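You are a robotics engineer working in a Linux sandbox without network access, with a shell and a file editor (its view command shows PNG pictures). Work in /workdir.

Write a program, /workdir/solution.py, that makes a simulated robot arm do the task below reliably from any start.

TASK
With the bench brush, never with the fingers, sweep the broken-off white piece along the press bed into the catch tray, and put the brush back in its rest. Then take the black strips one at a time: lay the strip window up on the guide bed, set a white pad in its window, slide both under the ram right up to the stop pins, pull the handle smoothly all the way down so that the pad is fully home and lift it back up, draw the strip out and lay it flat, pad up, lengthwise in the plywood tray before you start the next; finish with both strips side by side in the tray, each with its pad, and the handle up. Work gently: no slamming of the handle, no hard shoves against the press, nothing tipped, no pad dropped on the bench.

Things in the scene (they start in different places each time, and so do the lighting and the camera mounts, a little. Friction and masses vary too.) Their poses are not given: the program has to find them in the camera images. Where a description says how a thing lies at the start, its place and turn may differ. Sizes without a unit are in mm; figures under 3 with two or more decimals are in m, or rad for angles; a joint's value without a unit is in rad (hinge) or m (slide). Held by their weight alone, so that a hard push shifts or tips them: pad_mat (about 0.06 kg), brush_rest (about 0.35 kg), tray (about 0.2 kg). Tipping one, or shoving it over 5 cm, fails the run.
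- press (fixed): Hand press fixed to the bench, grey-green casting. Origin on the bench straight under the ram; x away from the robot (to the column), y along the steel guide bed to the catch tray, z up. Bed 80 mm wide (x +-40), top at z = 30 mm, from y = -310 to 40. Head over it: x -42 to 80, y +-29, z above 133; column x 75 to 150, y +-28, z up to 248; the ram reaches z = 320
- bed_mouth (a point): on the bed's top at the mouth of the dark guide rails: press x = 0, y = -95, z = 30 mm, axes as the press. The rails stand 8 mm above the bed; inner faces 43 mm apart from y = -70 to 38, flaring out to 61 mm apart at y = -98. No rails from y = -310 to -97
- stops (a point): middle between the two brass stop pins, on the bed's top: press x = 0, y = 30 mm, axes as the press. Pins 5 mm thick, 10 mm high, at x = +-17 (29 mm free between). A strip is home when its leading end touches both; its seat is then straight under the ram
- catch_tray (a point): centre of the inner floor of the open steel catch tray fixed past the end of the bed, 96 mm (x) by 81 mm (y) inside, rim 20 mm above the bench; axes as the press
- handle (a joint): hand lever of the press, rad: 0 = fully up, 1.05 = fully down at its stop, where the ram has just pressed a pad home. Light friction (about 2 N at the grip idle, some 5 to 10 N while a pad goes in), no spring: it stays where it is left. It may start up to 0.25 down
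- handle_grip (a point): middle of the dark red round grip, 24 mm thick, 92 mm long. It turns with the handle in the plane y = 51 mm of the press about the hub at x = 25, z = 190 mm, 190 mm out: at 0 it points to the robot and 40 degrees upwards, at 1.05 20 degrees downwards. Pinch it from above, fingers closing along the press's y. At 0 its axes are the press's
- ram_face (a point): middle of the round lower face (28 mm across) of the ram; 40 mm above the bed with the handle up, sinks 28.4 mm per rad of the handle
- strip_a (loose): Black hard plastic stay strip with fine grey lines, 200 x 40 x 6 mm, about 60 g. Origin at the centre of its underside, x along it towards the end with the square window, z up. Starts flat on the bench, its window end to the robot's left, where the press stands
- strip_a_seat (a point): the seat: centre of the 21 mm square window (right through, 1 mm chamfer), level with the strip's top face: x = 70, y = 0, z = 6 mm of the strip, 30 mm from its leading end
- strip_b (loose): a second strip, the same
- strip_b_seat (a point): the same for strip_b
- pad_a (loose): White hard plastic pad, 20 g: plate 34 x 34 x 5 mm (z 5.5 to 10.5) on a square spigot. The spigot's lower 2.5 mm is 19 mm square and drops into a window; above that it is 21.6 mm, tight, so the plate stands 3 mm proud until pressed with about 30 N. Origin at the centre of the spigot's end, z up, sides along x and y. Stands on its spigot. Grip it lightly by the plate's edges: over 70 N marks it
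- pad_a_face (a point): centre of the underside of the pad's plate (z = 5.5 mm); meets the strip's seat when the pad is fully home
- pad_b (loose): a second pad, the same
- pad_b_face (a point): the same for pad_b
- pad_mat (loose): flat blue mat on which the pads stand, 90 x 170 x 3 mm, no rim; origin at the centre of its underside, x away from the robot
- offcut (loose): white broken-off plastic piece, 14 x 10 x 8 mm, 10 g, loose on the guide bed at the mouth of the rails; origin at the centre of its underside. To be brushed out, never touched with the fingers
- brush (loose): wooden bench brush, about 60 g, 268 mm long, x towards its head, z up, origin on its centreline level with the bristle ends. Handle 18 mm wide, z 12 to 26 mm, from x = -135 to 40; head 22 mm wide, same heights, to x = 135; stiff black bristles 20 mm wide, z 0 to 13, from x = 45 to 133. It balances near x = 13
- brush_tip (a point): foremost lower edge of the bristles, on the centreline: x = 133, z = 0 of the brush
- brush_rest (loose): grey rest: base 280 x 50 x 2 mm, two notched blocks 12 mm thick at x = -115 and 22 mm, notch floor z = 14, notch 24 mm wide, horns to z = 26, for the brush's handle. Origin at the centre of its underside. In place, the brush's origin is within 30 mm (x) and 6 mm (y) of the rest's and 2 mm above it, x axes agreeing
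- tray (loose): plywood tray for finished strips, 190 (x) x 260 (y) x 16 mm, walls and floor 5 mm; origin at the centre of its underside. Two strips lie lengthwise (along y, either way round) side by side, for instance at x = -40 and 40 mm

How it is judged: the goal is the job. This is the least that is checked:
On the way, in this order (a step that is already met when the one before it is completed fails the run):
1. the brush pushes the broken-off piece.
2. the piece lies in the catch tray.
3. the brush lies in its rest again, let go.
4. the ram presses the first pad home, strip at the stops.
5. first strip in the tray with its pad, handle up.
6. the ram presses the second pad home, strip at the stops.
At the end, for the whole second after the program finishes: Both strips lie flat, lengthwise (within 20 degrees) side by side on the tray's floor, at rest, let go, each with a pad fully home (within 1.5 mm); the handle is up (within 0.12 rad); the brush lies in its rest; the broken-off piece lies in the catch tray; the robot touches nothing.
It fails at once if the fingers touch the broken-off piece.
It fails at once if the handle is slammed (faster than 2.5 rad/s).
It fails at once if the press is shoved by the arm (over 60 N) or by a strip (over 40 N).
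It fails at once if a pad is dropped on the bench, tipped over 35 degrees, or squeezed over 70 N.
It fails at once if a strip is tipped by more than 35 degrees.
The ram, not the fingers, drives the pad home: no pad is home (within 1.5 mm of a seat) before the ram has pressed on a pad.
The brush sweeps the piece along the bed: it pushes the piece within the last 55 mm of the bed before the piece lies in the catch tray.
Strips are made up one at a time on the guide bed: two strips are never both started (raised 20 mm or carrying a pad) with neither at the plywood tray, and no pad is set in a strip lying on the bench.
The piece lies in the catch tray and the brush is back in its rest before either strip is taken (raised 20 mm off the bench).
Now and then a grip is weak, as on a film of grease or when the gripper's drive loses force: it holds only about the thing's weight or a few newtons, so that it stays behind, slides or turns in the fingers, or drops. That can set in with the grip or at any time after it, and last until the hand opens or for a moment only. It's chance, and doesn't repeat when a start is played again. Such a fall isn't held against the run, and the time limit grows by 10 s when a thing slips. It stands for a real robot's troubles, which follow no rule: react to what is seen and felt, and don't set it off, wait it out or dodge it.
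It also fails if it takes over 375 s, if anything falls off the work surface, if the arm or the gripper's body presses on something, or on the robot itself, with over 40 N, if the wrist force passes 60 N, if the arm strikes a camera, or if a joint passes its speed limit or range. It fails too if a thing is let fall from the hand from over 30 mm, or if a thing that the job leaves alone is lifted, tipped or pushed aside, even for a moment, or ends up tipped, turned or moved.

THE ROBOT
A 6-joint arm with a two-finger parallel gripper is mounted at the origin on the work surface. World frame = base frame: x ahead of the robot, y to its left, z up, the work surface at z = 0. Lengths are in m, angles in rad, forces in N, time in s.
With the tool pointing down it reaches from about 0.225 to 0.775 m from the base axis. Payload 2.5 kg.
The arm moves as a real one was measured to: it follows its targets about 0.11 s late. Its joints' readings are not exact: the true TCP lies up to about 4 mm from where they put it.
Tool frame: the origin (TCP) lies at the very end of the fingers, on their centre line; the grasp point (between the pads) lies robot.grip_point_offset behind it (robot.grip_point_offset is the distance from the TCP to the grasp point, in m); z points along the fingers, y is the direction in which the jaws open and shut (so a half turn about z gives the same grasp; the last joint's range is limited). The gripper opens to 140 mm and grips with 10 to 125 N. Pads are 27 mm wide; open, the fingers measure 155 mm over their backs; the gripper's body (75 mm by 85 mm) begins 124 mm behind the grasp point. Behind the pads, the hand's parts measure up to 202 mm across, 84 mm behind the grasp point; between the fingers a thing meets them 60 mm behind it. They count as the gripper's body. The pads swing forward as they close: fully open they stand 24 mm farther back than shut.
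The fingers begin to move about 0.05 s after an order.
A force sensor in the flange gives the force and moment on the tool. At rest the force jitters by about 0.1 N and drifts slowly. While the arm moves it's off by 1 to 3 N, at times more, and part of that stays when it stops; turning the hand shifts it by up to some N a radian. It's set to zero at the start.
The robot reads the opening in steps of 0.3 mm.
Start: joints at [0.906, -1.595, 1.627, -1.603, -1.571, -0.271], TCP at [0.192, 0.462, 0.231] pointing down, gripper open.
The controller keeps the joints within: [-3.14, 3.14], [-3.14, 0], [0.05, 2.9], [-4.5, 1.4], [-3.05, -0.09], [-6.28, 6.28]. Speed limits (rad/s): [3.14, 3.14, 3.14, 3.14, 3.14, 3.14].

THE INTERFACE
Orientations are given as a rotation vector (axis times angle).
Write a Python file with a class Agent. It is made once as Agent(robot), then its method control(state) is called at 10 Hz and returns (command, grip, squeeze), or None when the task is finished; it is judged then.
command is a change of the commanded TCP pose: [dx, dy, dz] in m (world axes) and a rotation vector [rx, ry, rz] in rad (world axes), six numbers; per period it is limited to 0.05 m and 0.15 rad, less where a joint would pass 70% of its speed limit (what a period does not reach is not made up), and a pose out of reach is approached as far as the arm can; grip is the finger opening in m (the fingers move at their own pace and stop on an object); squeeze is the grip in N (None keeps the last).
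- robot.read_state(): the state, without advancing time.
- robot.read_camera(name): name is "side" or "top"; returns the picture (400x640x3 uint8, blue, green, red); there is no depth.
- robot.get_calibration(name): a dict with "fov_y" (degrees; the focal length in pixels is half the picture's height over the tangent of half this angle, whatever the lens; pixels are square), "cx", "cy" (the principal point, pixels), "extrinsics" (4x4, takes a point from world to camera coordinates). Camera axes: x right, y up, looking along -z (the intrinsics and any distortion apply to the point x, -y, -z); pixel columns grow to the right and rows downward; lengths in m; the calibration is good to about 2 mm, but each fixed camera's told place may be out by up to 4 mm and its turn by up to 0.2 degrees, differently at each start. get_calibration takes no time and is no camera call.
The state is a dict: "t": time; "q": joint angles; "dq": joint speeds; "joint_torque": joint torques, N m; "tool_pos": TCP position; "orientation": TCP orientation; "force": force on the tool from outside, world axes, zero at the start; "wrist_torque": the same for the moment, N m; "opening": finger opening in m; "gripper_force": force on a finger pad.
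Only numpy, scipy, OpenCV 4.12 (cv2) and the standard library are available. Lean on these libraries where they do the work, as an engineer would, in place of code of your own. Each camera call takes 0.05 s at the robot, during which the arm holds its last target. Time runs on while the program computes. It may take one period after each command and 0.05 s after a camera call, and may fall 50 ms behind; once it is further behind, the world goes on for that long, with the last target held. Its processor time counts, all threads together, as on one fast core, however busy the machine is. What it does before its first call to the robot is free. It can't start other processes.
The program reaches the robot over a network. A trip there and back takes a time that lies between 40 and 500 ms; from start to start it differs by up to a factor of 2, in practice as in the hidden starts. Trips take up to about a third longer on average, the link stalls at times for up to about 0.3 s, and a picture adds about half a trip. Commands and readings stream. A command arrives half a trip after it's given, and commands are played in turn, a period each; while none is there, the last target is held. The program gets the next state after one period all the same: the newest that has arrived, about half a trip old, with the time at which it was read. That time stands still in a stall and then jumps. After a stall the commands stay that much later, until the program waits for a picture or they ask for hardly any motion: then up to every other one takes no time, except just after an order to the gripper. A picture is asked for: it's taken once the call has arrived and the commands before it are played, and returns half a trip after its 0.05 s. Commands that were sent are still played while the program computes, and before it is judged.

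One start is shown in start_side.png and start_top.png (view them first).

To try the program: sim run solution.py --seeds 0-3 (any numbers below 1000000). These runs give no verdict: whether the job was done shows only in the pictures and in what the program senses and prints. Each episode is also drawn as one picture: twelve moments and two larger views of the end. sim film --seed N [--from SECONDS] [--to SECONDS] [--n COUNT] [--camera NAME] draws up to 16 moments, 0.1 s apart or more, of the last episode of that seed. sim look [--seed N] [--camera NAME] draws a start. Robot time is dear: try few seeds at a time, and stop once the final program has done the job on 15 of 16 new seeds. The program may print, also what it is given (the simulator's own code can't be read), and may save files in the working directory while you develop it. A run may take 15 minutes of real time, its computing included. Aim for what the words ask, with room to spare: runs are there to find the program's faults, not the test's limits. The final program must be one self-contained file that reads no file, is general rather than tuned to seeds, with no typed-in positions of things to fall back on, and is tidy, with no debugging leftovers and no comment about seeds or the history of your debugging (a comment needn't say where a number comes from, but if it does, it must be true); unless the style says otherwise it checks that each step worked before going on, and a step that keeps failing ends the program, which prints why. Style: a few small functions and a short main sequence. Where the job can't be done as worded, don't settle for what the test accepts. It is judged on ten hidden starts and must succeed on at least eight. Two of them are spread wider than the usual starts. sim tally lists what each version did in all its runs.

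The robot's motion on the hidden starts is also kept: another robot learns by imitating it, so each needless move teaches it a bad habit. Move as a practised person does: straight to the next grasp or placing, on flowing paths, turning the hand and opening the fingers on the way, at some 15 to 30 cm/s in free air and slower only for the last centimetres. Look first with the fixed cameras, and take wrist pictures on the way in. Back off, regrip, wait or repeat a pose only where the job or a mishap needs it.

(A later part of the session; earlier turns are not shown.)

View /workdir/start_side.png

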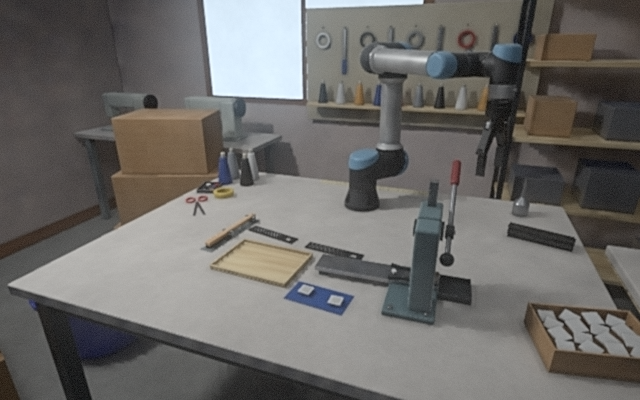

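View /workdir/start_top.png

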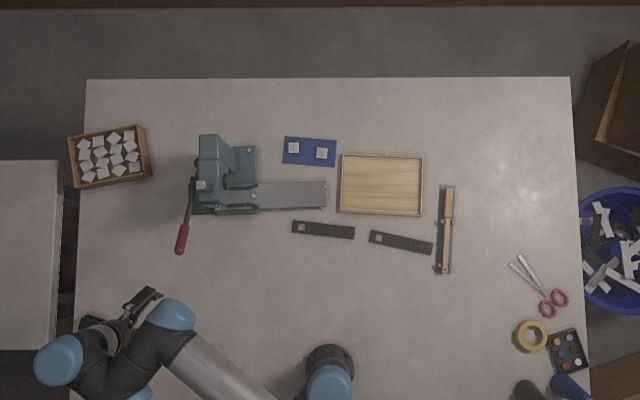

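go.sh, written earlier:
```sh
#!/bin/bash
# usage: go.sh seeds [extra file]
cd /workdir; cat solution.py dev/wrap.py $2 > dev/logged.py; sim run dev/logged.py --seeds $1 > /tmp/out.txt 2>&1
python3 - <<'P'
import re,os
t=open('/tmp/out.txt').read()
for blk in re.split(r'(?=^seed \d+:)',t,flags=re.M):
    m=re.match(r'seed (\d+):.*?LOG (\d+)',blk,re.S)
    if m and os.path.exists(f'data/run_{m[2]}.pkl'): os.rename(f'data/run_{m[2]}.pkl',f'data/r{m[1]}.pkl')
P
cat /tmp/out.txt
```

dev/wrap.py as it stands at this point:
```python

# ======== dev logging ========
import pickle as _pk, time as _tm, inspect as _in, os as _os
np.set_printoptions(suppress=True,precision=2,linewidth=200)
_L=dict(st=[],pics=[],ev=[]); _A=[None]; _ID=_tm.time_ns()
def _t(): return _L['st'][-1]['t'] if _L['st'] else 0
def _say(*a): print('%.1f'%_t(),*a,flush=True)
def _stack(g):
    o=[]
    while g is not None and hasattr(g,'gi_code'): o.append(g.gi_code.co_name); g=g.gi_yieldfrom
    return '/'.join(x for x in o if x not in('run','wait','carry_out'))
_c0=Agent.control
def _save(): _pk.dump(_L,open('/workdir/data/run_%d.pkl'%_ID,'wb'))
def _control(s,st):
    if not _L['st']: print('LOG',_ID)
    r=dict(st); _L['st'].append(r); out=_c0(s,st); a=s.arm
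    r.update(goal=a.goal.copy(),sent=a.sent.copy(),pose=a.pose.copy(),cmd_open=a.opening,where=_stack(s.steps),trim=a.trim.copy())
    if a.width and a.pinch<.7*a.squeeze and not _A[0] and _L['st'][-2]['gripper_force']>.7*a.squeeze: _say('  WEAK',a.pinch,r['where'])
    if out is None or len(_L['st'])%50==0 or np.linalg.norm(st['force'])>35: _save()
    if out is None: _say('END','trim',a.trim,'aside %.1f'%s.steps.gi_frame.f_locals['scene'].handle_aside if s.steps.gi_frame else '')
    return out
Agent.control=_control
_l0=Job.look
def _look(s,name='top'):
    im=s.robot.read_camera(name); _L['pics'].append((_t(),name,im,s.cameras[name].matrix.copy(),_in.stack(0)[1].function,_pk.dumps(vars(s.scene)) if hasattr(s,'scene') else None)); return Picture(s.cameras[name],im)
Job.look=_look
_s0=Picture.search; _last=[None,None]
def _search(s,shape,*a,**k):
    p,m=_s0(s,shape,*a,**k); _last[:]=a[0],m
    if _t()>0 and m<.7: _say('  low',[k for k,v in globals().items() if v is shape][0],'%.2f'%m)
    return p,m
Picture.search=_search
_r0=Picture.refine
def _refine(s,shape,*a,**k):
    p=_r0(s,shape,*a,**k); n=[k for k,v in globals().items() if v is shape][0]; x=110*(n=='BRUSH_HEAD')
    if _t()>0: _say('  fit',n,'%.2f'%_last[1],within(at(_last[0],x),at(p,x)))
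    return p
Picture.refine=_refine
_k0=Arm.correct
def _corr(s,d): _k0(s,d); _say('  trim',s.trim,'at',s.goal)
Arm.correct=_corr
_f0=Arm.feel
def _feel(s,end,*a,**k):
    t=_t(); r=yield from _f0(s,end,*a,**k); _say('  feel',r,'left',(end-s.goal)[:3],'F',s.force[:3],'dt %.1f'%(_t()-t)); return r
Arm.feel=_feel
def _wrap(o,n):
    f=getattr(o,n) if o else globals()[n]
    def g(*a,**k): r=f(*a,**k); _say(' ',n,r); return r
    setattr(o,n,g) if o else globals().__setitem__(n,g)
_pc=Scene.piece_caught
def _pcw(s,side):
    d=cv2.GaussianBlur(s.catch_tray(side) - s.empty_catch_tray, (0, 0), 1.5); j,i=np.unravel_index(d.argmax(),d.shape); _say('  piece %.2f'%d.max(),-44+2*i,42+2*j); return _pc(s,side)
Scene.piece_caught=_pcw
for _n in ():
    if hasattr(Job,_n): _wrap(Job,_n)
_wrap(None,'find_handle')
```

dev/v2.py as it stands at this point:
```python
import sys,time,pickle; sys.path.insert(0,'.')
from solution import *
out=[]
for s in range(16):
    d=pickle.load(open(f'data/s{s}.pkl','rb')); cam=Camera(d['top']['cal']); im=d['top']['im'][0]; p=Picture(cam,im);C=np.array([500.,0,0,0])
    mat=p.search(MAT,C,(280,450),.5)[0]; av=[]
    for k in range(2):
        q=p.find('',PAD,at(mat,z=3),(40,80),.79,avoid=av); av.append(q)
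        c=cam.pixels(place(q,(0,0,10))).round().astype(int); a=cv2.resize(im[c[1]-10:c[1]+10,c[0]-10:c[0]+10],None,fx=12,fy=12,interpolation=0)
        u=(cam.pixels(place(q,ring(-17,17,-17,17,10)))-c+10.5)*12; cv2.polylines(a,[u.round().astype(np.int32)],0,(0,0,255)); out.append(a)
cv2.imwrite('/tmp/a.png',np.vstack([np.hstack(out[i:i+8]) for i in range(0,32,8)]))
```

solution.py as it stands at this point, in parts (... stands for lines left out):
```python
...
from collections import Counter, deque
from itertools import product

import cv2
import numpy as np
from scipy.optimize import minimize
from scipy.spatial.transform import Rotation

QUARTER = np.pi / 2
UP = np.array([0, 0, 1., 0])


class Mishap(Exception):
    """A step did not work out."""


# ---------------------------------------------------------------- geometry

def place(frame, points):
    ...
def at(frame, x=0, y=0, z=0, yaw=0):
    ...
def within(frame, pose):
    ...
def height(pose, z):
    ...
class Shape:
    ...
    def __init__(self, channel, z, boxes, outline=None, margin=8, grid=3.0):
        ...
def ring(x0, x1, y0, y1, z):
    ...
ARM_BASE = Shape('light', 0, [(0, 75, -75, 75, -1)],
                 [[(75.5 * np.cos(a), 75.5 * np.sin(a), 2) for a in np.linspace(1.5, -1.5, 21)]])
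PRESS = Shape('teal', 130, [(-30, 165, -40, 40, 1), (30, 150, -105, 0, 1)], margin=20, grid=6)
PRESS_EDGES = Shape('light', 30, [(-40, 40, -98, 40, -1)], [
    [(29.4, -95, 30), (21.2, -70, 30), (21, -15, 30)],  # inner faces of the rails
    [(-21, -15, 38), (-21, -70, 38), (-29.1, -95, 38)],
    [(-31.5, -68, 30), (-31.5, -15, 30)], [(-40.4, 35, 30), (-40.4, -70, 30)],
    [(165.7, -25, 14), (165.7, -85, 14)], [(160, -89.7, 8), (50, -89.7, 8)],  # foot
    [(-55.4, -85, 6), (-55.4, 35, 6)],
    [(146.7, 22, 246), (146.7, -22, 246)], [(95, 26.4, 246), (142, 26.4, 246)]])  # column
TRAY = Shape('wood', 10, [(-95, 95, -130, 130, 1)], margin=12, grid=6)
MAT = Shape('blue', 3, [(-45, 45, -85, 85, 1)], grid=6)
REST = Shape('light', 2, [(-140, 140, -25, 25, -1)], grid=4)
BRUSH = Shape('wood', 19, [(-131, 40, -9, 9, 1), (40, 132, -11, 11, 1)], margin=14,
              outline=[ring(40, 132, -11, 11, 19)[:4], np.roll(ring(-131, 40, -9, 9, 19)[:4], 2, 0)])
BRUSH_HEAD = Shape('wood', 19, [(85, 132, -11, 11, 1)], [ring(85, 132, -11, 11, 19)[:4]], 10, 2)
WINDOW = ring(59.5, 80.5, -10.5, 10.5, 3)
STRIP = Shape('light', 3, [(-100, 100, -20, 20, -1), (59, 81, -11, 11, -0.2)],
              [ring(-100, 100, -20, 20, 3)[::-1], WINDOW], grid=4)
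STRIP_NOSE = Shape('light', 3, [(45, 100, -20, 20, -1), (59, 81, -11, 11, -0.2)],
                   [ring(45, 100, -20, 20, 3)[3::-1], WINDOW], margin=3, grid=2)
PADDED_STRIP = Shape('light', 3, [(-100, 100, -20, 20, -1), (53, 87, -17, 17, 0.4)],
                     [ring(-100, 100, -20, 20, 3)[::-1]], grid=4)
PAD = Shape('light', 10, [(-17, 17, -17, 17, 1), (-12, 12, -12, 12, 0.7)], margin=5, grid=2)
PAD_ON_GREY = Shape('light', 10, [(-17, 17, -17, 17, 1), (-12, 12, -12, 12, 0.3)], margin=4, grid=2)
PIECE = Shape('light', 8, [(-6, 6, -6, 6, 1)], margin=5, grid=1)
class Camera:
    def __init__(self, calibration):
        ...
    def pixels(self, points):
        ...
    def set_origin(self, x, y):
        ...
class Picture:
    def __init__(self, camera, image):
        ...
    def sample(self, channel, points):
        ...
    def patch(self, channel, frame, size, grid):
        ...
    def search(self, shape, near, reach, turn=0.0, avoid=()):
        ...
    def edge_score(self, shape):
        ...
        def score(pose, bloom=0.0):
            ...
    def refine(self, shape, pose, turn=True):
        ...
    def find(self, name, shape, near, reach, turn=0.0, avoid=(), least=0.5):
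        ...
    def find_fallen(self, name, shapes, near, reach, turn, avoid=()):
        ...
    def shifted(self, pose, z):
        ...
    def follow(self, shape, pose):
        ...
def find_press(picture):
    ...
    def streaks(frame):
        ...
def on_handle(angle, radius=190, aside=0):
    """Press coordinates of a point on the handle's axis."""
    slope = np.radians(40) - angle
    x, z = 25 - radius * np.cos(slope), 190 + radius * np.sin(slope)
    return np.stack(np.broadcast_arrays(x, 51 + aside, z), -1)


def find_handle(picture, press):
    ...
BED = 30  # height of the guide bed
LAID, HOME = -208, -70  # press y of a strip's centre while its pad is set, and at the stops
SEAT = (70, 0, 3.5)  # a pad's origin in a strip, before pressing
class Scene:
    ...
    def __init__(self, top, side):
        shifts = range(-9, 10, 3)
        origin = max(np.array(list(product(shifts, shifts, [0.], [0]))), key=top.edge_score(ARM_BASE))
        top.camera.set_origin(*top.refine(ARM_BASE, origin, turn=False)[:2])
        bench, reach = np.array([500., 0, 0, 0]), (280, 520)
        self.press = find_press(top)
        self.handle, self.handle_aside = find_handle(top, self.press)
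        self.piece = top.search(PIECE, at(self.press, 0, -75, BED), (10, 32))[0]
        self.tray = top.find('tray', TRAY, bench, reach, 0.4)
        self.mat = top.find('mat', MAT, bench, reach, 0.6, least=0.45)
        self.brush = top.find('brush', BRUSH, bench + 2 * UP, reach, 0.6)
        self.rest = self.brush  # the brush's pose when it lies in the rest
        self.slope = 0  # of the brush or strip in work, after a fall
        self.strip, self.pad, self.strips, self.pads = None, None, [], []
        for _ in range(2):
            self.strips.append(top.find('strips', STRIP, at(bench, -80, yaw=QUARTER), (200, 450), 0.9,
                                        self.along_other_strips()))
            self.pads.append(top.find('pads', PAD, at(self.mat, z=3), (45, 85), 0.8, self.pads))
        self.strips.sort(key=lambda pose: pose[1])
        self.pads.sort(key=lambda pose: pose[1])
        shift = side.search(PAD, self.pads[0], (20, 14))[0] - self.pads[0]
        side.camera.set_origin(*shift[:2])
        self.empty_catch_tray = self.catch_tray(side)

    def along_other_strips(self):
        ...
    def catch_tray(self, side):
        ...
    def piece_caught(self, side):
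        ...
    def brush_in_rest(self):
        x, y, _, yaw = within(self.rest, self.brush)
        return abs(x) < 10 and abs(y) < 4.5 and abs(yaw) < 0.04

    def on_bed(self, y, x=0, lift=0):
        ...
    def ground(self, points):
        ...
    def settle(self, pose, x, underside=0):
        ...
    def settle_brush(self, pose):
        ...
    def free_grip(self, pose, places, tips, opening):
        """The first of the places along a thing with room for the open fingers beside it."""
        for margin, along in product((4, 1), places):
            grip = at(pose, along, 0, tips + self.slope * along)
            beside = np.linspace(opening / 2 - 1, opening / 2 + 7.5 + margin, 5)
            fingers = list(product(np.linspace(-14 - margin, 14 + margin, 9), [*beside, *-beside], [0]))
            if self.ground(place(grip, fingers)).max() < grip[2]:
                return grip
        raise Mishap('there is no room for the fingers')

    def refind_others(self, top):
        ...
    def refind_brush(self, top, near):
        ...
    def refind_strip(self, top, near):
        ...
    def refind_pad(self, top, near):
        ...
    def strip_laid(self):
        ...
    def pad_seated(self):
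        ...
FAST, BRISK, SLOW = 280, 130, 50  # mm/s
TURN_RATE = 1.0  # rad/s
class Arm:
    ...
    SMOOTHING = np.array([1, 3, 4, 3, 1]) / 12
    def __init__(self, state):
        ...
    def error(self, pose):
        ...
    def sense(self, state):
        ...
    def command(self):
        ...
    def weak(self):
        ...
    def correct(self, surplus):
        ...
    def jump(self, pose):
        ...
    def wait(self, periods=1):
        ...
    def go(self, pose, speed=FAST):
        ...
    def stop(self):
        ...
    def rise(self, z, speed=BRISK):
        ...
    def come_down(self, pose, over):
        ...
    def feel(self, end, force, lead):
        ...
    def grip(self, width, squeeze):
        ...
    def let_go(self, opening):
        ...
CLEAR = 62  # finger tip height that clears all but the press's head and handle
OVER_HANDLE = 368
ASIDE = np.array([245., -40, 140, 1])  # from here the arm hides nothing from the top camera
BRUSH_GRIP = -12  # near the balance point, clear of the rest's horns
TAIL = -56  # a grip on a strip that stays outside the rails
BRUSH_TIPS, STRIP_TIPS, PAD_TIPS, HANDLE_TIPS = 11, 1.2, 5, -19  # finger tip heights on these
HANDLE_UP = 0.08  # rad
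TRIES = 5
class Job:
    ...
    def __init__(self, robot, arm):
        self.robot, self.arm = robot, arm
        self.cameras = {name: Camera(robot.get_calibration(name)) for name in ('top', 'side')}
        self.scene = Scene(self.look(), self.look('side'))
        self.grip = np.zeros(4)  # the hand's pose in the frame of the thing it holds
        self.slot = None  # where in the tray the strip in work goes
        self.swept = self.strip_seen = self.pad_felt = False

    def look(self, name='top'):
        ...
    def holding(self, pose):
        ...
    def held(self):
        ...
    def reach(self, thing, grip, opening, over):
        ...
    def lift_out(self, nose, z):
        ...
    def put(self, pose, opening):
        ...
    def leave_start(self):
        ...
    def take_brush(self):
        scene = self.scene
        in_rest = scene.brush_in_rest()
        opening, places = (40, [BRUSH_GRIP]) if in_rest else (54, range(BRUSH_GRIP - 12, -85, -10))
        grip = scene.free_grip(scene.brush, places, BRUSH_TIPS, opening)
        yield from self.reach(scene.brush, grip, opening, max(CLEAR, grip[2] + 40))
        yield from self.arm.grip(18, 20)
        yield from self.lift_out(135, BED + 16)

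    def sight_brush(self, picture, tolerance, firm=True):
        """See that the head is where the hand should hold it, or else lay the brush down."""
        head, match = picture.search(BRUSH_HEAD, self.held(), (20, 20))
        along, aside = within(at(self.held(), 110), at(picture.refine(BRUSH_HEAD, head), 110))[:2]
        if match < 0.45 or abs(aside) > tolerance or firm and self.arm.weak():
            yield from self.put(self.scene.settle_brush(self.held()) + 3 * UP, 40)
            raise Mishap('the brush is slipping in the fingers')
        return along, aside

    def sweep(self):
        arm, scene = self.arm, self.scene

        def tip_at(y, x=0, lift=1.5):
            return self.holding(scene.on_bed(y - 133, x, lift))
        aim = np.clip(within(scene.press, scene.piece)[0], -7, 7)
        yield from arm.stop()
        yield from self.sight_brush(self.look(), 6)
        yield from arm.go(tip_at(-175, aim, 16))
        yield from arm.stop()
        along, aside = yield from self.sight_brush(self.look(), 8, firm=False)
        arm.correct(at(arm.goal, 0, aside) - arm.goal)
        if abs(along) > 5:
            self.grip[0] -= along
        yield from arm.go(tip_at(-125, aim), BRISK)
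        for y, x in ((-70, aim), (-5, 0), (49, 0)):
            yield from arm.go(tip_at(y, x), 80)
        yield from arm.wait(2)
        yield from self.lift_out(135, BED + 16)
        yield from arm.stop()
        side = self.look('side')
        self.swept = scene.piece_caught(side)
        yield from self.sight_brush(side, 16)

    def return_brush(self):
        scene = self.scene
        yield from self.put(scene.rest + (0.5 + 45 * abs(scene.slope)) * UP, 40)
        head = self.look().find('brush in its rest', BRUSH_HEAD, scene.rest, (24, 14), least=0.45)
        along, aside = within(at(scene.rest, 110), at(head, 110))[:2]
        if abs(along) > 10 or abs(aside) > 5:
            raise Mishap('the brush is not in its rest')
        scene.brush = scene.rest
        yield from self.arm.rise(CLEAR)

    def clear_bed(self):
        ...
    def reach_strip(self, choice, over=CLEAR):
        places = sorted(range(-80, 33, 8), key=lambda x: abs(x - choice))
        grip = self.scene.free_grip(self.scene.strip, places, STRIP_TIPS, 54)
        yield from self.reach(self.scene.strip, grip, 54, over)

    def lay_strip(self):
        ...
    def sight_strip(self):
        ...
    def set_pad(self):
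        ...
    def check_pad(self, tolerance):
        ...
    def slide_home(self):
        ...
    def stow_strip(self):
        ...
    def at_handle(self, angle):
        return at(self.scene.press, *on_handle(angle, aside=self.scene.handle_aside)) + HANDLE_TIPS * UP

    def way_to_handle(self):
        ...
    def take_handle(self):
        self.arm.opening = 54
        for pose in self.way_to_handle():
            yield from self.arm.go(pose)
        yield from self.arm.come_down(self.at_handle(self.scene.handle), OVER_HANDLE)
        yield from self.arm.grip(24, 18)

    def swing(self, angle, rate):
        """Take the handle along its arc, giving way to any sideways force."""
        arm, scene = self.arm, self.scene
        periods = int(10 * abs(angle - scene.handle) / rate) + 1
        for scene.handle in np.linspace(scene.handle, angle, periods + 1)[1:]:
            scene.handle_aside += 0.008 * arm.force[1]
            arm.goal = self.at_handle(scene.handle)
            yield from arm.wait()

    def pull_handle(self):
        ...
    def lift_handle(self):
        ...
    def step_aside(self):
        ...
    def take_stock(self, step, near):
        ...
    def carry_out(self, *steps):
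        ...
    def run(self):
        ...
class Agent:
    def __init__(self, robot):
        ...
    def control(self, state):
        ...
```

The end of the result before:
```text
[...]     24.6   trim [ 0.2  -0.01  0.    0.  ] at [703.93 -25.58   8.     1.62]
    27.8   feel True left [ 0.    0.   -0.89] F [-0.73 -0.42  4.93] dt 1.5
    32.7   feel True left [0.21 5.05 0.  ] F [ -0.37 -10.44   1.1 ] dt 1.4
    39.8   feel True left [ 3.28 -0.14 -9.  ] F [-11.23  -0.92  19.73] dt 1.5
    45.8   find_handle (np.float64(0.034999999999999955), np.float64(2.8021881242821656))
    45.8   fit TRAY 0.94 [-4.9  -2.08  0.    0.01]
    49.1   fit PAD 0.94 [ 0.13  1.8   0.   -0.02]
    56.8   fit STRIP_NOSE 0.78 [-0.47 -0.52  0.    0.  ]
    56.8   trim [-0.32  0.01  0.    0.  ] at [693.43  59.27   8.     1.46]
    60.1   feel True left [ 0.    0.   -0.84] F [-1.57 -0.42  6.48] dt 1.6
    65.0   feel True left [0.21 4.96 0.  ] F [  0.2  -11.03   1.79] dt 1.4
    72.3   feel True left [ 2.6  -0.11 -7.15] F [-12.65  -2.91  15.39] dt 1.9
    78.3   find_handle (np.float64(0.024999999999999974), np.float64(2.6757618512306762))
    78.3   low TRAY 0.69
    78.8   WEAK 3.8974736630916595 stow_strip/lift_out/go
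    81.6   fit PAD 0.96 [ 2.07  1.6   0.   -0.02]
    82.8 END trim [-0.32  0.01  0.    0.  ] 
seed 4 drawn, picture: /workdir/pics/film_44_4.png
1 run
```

```bash
cd /workdir; python3 - <<'E'
s=open('solution.py').read()
def rep(a,b):
    global s
    assert a in s,a
    s=s.replace(a,b)
rep("""            if self.ground(place(grip, fingers)).max() < grip[2]:
""","""            clear_of_head = within(self.press, grip)[1] < -85 or along == min(places)
            if clear_of_head and self.ground(place(grip, fingers)).max() < grip[2]:
""")
rep("with room for the open fingers beside it.","where there is room for the open hand.")
rep("range(-80, 33, 8)","range(-88, 33, 8)")
rep("self.handle, self.handle_aside = find_handle(top, self.press)","self.handle, self.handle_aside = find_handle(top, self.press)\n        self.handle_radius = 190")
rep("""        return at(self.scene.press, *on_handle(angle, aside=self.scene.handle_aside)) + HANDLE_TIPS * UP
""","""        scene = self.scene
        return at(scene.press, *on_handle(angle, scene.handle_radius, scene.handle_aside)) + HANDLE_TIPS * UP
""")
rep("""            scene.handle_aside += 0.008 * arm.force[1]
""","""            outward = within(at(scene.press, *HUB), arm.pose - HANDLE_TIPS * UP) * (1, 0, 1, 0) / 190
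            scene.handle_radius += 0.008 * arm.force @ outward
            scene.handle_aside += 0.008 * arm.force[1]
""")
rep("giving way to any sideways force","giving way to forces across it")
rep("""    x, z = 25 - radius * np.cos(slope), 190 + radius * np.sin(slope)
    return np.stack(np.broadcast_arrays(x, 51 + aside, z), -1)""","""    return HUB + np.stack(np.broadcast_arrays(-radius * np.cos(slope), aside, radius * np.sin(slope)), -1)""")
rep("UP = np.array([0, 0, 1., 0])\n","UP = np.array([0, 0, 1., 0])\nHUB = np.array([25, 51, 190])  # of the handle, in the press's frame\n")
rep("        self.arm.opening = 54\n        for pose in self.way_to_handle():","        self.arm.opening, self.scene.handle_radius = 54, 190\n        for pose in self.way_to_handle():")
rep("""        along, aside = within(at(self.held(), 110), at(picture.refine(BRUSH_HEAD, head), 110))[:2]
""","""        along, aside = within(self.held(), picture.refine(BRUSH_HEAD, head, turn=False))[:2]
""")
rep("""        head = self.look().find('brush in its rest', BRUSH_HEAD, scene.rest, (24, 14), least=0.45)
        along, aside = within(at(scene.rest, 110), at(head, 110))[:2]
        if abs(along) > 10 or abs(aside) > 5:
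""","""        head, match = self.look().search(BRUSH_HEAD, scene.rest, (24, 14))
        along, aside = within(scene.rest, head)[:2]
        if match < 0.45 or abs(along) > 13 or abs(aside) > 7:
""")
rep("self.put(scene.rest + (0.5 + 45 * abs(scene.slope)) * UP, 40)","self.put(at(scene.rest, 0, -self.aside_at_rest, 0.5 + 45 * abs(scene.slope)), 40)")
rep("        yield from self.sight_brush(self.look(), 6)","        _, self.aside_at_rest = yield from self.sight_brush(self.look(), 6)")
rep("        self.slot = None","        self.aside_at_rest = 0  # how far the hand is from where it should be, over the brush's rest\n        self.slot = None")
rep("if abs(along) > 5:","if abs(along) > 7:")
rep("return abs(x) < 10 and abs(y) < 4.5","return abs(x) < 12 and abs(y) < 4.5")
open('solution.py','w').write(s)
w=open('dev/wrap.py').read()
w=w.replace("_wrap(None,'find_handle')","""_fh=find_handle
def find_handle(*a): r=_fh(*a); _say('  handle %.3f %.1f'%r); return r""")
open('dev/wrap.py','w').write(w)
E
cat > dev/mkinj.py <<'E'
import sys,pickle
spec=eval(sys.argv[1])
T={round(float(pickle.load(open(f'data/s{s}.pkl','rb'))['top']['cal']['extrinsics'][0,3]),7):v for s,v in spec.items()}
open('/tmp/inj.py','w').write('''
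_T=%r
_c1=Agent.control
def _inj(s,st):
    if not hasattr(s,'todo'): s.todo=list(_T[round(float(s.robot.get_calibration('top')['extrinsics'][0,3]),7)]); s.n=0; s.op=0
    out=_c1(s,st)
    if out is None: return out
    if s.todo and s.arm.width and _L['st'][-1]['where'].startswith(s.todo[0][0]):
        s.n+=1
        if s.n>=s.todo[0][1]: _say('INJECT',s.todo.pop(0),s.arm.goal); s.n=0; s.op=3; s.w=s.arm.width
    if s.op: s.op-=1; out=(out[0],max(out[1],(s.w+4)/1000),out[2])
    return out
Agent.control=_inj
'''%T)
E
python3 dev/mkinj.py "{0:[('set_pad/come_down',3),('stow_strip/put',7)],5:[('clear_bed/sweep',14),('lay_strip/put',6)],6:[('clear_bed/return_brush',7),('pull_handle/swing',8),('lift_handle/swing',8)],7:[('clear_bed/sweep',52),('set_pad/come_down',6),('stow_strip/put',3)]}"; dev/go.sh 0,5,6,7 /tmp/inj.py | grep -v -e trim -e 'feel True' -e 'fit TRAY' -e low
```

```text
seed 0: ran (118.27 s, 0.94 s of it while the program computed)
  peaks (forces smoothed over 0.04 s; joint_speed as a share of its limit): {'wrist_N': 30.77, 'joint_speed': 0.39}
  printed:
    LOG 1799216531420212557
    0.0   handle 0.080 3.6
    6.9   fit BRUSH_HEAD 0.76 [-4.36  0.14  0.    0.  ]
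    9.4   fit BRUSH_HEAD 0.79 [-3.56 -0.64  0.    0.  ]
    14.0   piece 1.00 -8 48
    14.0   fit BRUSH_HEAD 0.60 [-3.77 -9.03  0.    0.  ]
    25.6   fit STRIP_NOSE 0.82 [0.54 0.28 0.   0.  ]
    26.7 INJECT ('set_pad/come_down', 3) [579.56 -28.36  52.5    1.53]
    27.1   WEAK 0.0 set_pad/come_down/go
    set_pad: it slipped out of the fingers
    29.3   fit STRIP 0.98 [-0.13 -0.1   0.    0.  ]
    29.3   fit PAD 0.97 [-0.   -0.11  0.    0.  ]
    29.3   handle 0.080 3.7
    29.3   fit STRIP 0.90 [ 0.16 -0.6   0.   -0.01]
    29.3   fit STRIP 0.90 [ 0.07  0.52 15.   -0.01]
    29.3   fit PAD 0.96 [-42.32 -55.01   0.    -0.06]
    29.3   fit PAD 0.96 [-42.93 -58.21 -17.    -0.06]
    54.5   handle 0.025 3.4
    56.3 INJECT ('stow_strip/put', 7) [ 549.73 -268.49   44.2     1.56]
    56.6   WEAK 0.6957552395761013 stow_strip/put/come_down/go
    stow_strip: it slipped out of the fingers
    59.5   fit STRIP 0.98 [ 0.24  0.06  0.   -0.  ]
    59.5   fit PAD 0.97 [-0.15  0.02  0.   -0.  ]
    59.5   handle 0.025 3.5
    59.5   fit PADDED_STRIP 0.85 [67.18 18.46  0.   -0.22]
    59.5   fit PADDED_STRIP 0.85 [67.17 17.91 -2.35 -0.22]
    stow_strip: the fingers closed to 34 mm, not 40 mm
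    64.9   fit STRIP 0.98 [ 0.05 -0.06  0.   -0.  ]
    64.9   fit PAD 0.97 [0.13 0.06 0.   0.  ]
    64.9   handle 0.025 3.5
    64.9   fit PADDED_STRIP 0.82 [ 0.5  -1.25  0.    0.02]
    64.9   fit PADDED_STRIP 0.82 [ 0.33 -1.63 -2.35  0.02]
    stow_strip: the fingers closed to 35 mm, not 40 mm
    70.3   fit STRIP 0.98 [0.03 0.02 0.   0.  ]
    70.3   fit PAD 0.97 [ 0.   -0.04  0.    0.  ]
    70.3   handle 0.030 3.8
    70.3   fit PADDED_STRIP 0.83 [ 1.58 -2.22  0.    0.01]
    70.3   fit PADDED_STRIP 0.83 [ 1.09 -2.41 -2.35  0.01]
    stow_strip: the fingers closed to 35 mm, not 40 mm
    75.7   fit STRIP 0.98 [-0.1  -0.02  0.   -0.  ]
    75.7   fit PAD 0.97 [ 0.03 -0.02  0.   -0.  ]
    75.7   handle 0.030 3.8
    75.7   fit PADDED_STRIP 0.82 [ 0.59 -2.13  0.    0.03]
    75.7   fit PADDED_STRIP 0.82 [ 0.47 -2.68 -2.35  0.03]
    81.0   fit PAD 0.92 [2.29 1.11 0.   0.  ]
    89.7   fit STRIP_NOSE 0.81 [-0.44 -0.11  0.    0.  ]
    112.1   handle 0.025 3.6
    115.4   fit PAD 0.92 [0.17 1.21 0.   0.01]
seed 5: ran (33.8 s, 1.23 s of it while the program computed)
  peaks (forces smoothed over 0.04 s; joint_speed as a share of its limit): {'wrist_N': 4.43, 'joint_speed': 0.31}
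  printed:
    LOG 1799216531418031177
    0.0   handle 0.200 2.6
    6.8   fit BRUSH_HEAD 0.77 [-1.78 -1.35  0.    0.  ]
    8.0 INJECT ('clear_bed/sweep', 14) [ 461.53 -150.66   57.      0.87]
    8.3   WEAK 0.0 clear_bed/sweep/go
    clear_bed: it slipped out of the fingers
    10.4   fit STRIP 0.88 [-0.09 -0.02  0.   -0.  ]
    10.4   fit STRIP 0.98 [ 0.    0.01  0.   -0.  ]
    10.4   fit PAD 0.98 [0.06 0.11 0.   0.  ]
    10.4   fit PAD 0.97 [ 0.07 -0.06  0.   -0.  ]
    10.4   handle 0.200 2.5
    10.4   fit BRUSH 0.53 [  72.96 -142.12    0.      0.7 ]
    10.4   fit REST 0.82 [  0.91 -30.3    0.     0.  ]
    10.4   fit BRUSH 0.82 [210.83 183.97  10.05   1.57]
    clear_bed: the fingers closed to 4 mm, not 18 mm
    16.5   fit STRIP 0.88 [ 0.03 -0.13  0.    0.  ]
    16.5   fit STRIP 0.98 [-0.    0.02  0.   -0.  ]
    16.5   fit PAD 0.98 [ 0.01 -0.12  0.   -0.  ]
    16.5   fit PAD 0.97 [ 0.09  0.07  0.   -0.  ]
    16.5   handle 0.200 2.5
    16.5   fit BRUSH 0.53 [ 1.53  0.59  0.   -0.  ]
    16.5   fit REST 0.82 [-10.59  48.34   0.    -0.04]
    16.5   fit BRUSH 0.82 [211.28 213.7   10.05   1.56]
    clear_bed: the fingers closed to 6 mm, not 18 mm
    22.7   fit STRIP 0.88 [ 0.1  0.   0.  -0. ]
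    22.7   fit STRIP 0.98 [0.1  0.03 0.   0.  ]
    22.7   fit PAD 0.98 [-0.07  0.04  0.    0.  ]
    22.7   fit PAD 0.97 [-0.17  0.    0.    0.  ]
    22.7   handle 0.200 2.5
    22.7   fit BRUSH 0.53 [1.07 1.29 0.   0.  ]
    22.7   fit REST 0.81 [-17.41  10.62   0.    -0.01]
    22.7   fit BRUSH 0.81 [214.99 174.11  10.05   1.6 ]
    clear_bed: the fingers closed to 6 mm, not 18 mm
    28.8   fit STRIP 0.88 [-0.14  0.09  0.    0.  ]
    28.8   fit STRIP 0.98 [-0.14 -0.06  0.    0.  ]
    28.8   fit PAD 0.98 [ 0.04 -0.02  0.   -0.  ]
    28.8   fit PAD 0.97 [ 0.1 -0.   0.  -0. ]
    28.8   handle 0.200 2.5
    28.8   fit BRUSH 0.53 [ 0.84  0.95  0.   -0.  ]
    28.8   fit REST 0.83 [ 29.56 -25.86   0.     0.05]
    28.8   fit BRUSH 0.83 [230.83 166.16  10.05   1.61]
    clear_bed: the fingers closed to 8 mm, not 18 mm
    Giving up: the fingers closed to 8 mm, not 18 mm
seed 6: ran (44.72 s, 1.19 s of it while the program computed)
  peaks (forces smoothed over 0.04 s; joint_speed as a share of its limit): {'wrist_N': 41.6, 'joint_speed': 0.29}
  printed:
    LOG 1799216531418851267
    0.0   handle 0.220 2.9
    6.9   fit BRUSH_HEAD 0.80 [-1.15  2.66  0.    0.  ]
    9.4   fit BRUSH_HEAD 0.80 [-0.63 -0.25  0.    0.  ]
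    13.8   piece 0.47 -6 46
    13.8   fit BRUSH_HEAD 0.66 [-3.57 -6.45  0.    0.  ]
    14.6 INJECT ('clear_bed/return_brush', 7) [ 492.12 -201.06   57.      0.87]
    15.2   WEAK 0.0 clear_bed/return_brush/put/come_down/go
    clear_bed: it slipped out of the fingers
    17.7   fit STRIP 0.91 [ 0.14 -0.05  0.    0.  ]
    17.7   fit STRIP 0.95 [ 0.06 -0.03  0.   -0.  ]
    17.7   fit PAD 0.95 [ 0.16 -0.18  0.    0.  ]
    17.7   fit PAD 0.98 [0.1  0.   0.   0.02]
    17.7   handle 0.220 2.8
    17.7   fit BRUSH 0.58 [62.92 43.1   0.    0.09]
    17.7   fit REST 0.91 [  4.23 -19.34   0.     0.  ]
    17.7   fit BRUSH 0.91 [ 39.17 319.    16.5    0.97]
    clear_bed: the brush is not in its rest
    26.7   fit STRIP 0.93 [-0.09  0.17  0.   -0.  ]
    26.7   fit STRIP 0.95 [-0.13  0.05  0.    0.  ]
    26.7   fit PAD 0.96 [0.01 0.   0.   0.  ]
    26.7   fit PAD 0.98 [-0.05 -0.    0.   -0.  ]
    26.7   handle 0.225 3.0
    26.7   fit BRUSH 0.93 [-1.42 -2.03  0.   -0.03]
    26.7   fit BRUSH 0.93 [ -0.61  -6.45 -13.    -0.03]
    clear_bed: the fingers closed to 13 mm, not 18 mm
    33.2   fit STRIP 0.93 [0.03 0.   0.   0.  ]
    33.2   fit STRIP 0.95 [ 0.08 -0.02  0.    0.  ]
    33.2   fit PAD 0.96 [ 0.03 -0.01  0.    0.  ]
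    33.2   fit PAD 0.98 [0.02 0.01 0.   0.  ]
    33.2   handle 0.225 3.0
    33.2   fit BRUSH 0.94 [-1.13  5.41  0.   -0.01]
    33.2   fit BRUSH 0.94 [ -0.38   1.13 -13.    -0.01]
    clear_bed: the fingers closed to 13 mm, not 18 mm
    39.6   fit STRIP 0.93 [-0.06  0.01  0.   -0.  ]
    39.6   fit STRIP 0.95 [ 0.01 -0.03  0.   -0.  ]
    39.6   fit PAD 0.96 [-0.02  0.06  0.   -0.01]
    39.6   fit PAD 0.98 [-0.01 -0.03  0.   -0.  ]
    39.6   handle 0.225 3.0
    39.6   fit BRUSH 0.94 [-1.05  5.25  0.   -0.01]
    39.6   fit BRUSH 0.94 [ -0.14   0.88 -13.    -0.01]
    clear_bed: the fingers closed to 13 mm, not 18 mm
    Giving up: the fingers closed to 13 mm, not 18 mm
seed 7: stopped at 72.39 s: the arm or the gripper's body pressed on something with over 40 N (gripper body/arm wrist3 on press_c3) (72.39 s, 1.09 s of it while the program computed)
  peaks (forces smoothed over 0.04 s; joint_speed as a share of its limit): {'wrist_N': 53.78, 'joint_speed': 0.31}
  printed:
    LOG 1799216531416574937
    0.0   handle 0.235 2.8
    6.6   fit BRUSH_HEAD 0.81 [-2.29  2.82  0.    0.  ]
    9.2   fit BRUSH_HEAD 0.82 [-1.48  2.16  0.    0.  ]
    11.8 INJECT ('clear_bed/sweep', 52) [529.38 204.37  42.5    1.55]
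    12.3   WEAK 0.0 clear_bed/sweep/lift_out/go
    12.9   WEAK 2.5248025730252266 clear_bed/sweep/lift_out/go
    13.6   piece 0.06 42 108
    13.6   fit BRUSH_HEAD 0.57 [13.83 -8.24  0.    0.  ]
    clear_bed: the brush is not in its rest
    19.9   fit STRIP 0.98 [-0.07 -0.04  0.    0.  ]
    19.9   fit STRIP 0.96 [ 0.07 -0.17  0.    0.  ]
    19.9   fit PAD 0.97 [ 0.02 -0.01  0.    0.  ]
    19.9   fit PAD 0.98 [ 0.    0.05  0.   -0.  ]
    19.9   handle 0.235 2.7
    19.9   fit BRUSH 0.88 [57.62  4.37  0.    0.01]
    19.9   fit BRUSH 0.88 [ 58.08   0.75 -13.     0.01]
    clear_bed: the fingers closed to 41 mm, not 18 mm
    25.8   fit STRIP 0.98 [-0.07  0.01  0.   -0.  ]
    25.8   fit STRIP 0.96 [-0.11  0.08  0.   -0.  ]
    25.8   fit PAD 0.97 [ 0.04  0.    0.   -0.  ]
    25.8   fit PAD 0.98 [-0.04 -0.02  0.   -0.  ]
    25.8   handle 0.240 3.1
    25.8   fit BRUSH 0.88 [-1.89  2.08  0.   -0.  ]
    25.8   fit BRUSH 0.88 [ -0.22  -1.75 -13.    -0.  ]
    34.0   fit BRUSH_HEAD 0.80 [1.27 2.57 0.   0.  ]
    36.4   fit BRUSH_HEAD 0.82 [ 0.65 -0.1   0.    0.  ]
    40.9   piece 0.60 0 50
    40.9   fit BRUSH_HEAD 0.72 [-4.54 -0.36  0.    0.  ]
    52.5   fit STRIP_NOSE 0.82 [ 0.28 -0.57  0.    0.  ]
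    53.6 INJECT ('set_pad/come_down', 6) [564.19 131.6   52.5    1.62]
    53.8   WEAK 0.0 set_pad/come_down/go
    set_pad: it slipped out of the fingers
    56.4   fit STRIP 0.96 [ 0.04 -0.11  0.    0.  ]
    56.4   fit PAD 0.97 [ 0.03 -0.04  0.    0.01]
    56.4   handle 0.240 3.2
    56.4   fit STRIP 0.89 [ 1.74 -1.53  0.    0.  ]
    56.4   fit STRIP 0.89 [ 0.02  0.1  15.    0.  ]
    56.4   fit PAD 0.76 [-55.1  -44.29   0.     0.04]
    56.4   fit PAD 0.76 [-53.72 -47.85 -20.     0.03]
    64.4   WEAK 6.255291402339935 slide_home/go
    67.3   feel False left [0. 0. 0.] F [-1.   -1.66  1.55] dt 1.8
    slide_home: the strip is not at the stops
    69.6   fit STRIP 0.96 [-0.    0.07  0.   -0.  ]
    69.6   fit PAD 0.97 [ 0.03  0.05  0.   -0.  ]
    69.6   handle 0.235 2.9
    69.6   fit PADDED_STRIP 0.58 [ 119.87 -126.07    0.      0.2 ]
    69.6   fit PADDED_STRIP 0.58 [ 103.38 -128.58   -1.28    0.19]
seed 0 drawn, picture: /workdir/pics/film_48_0.png
seed 5 drawn, picture: /workdir/pics/film_48_5.png
seed 6 drawn, picture: /workdir/pics/film_48_6.png
seed 7 drawn, picture: /workdir/pics/film_48_7.png
4 run
```

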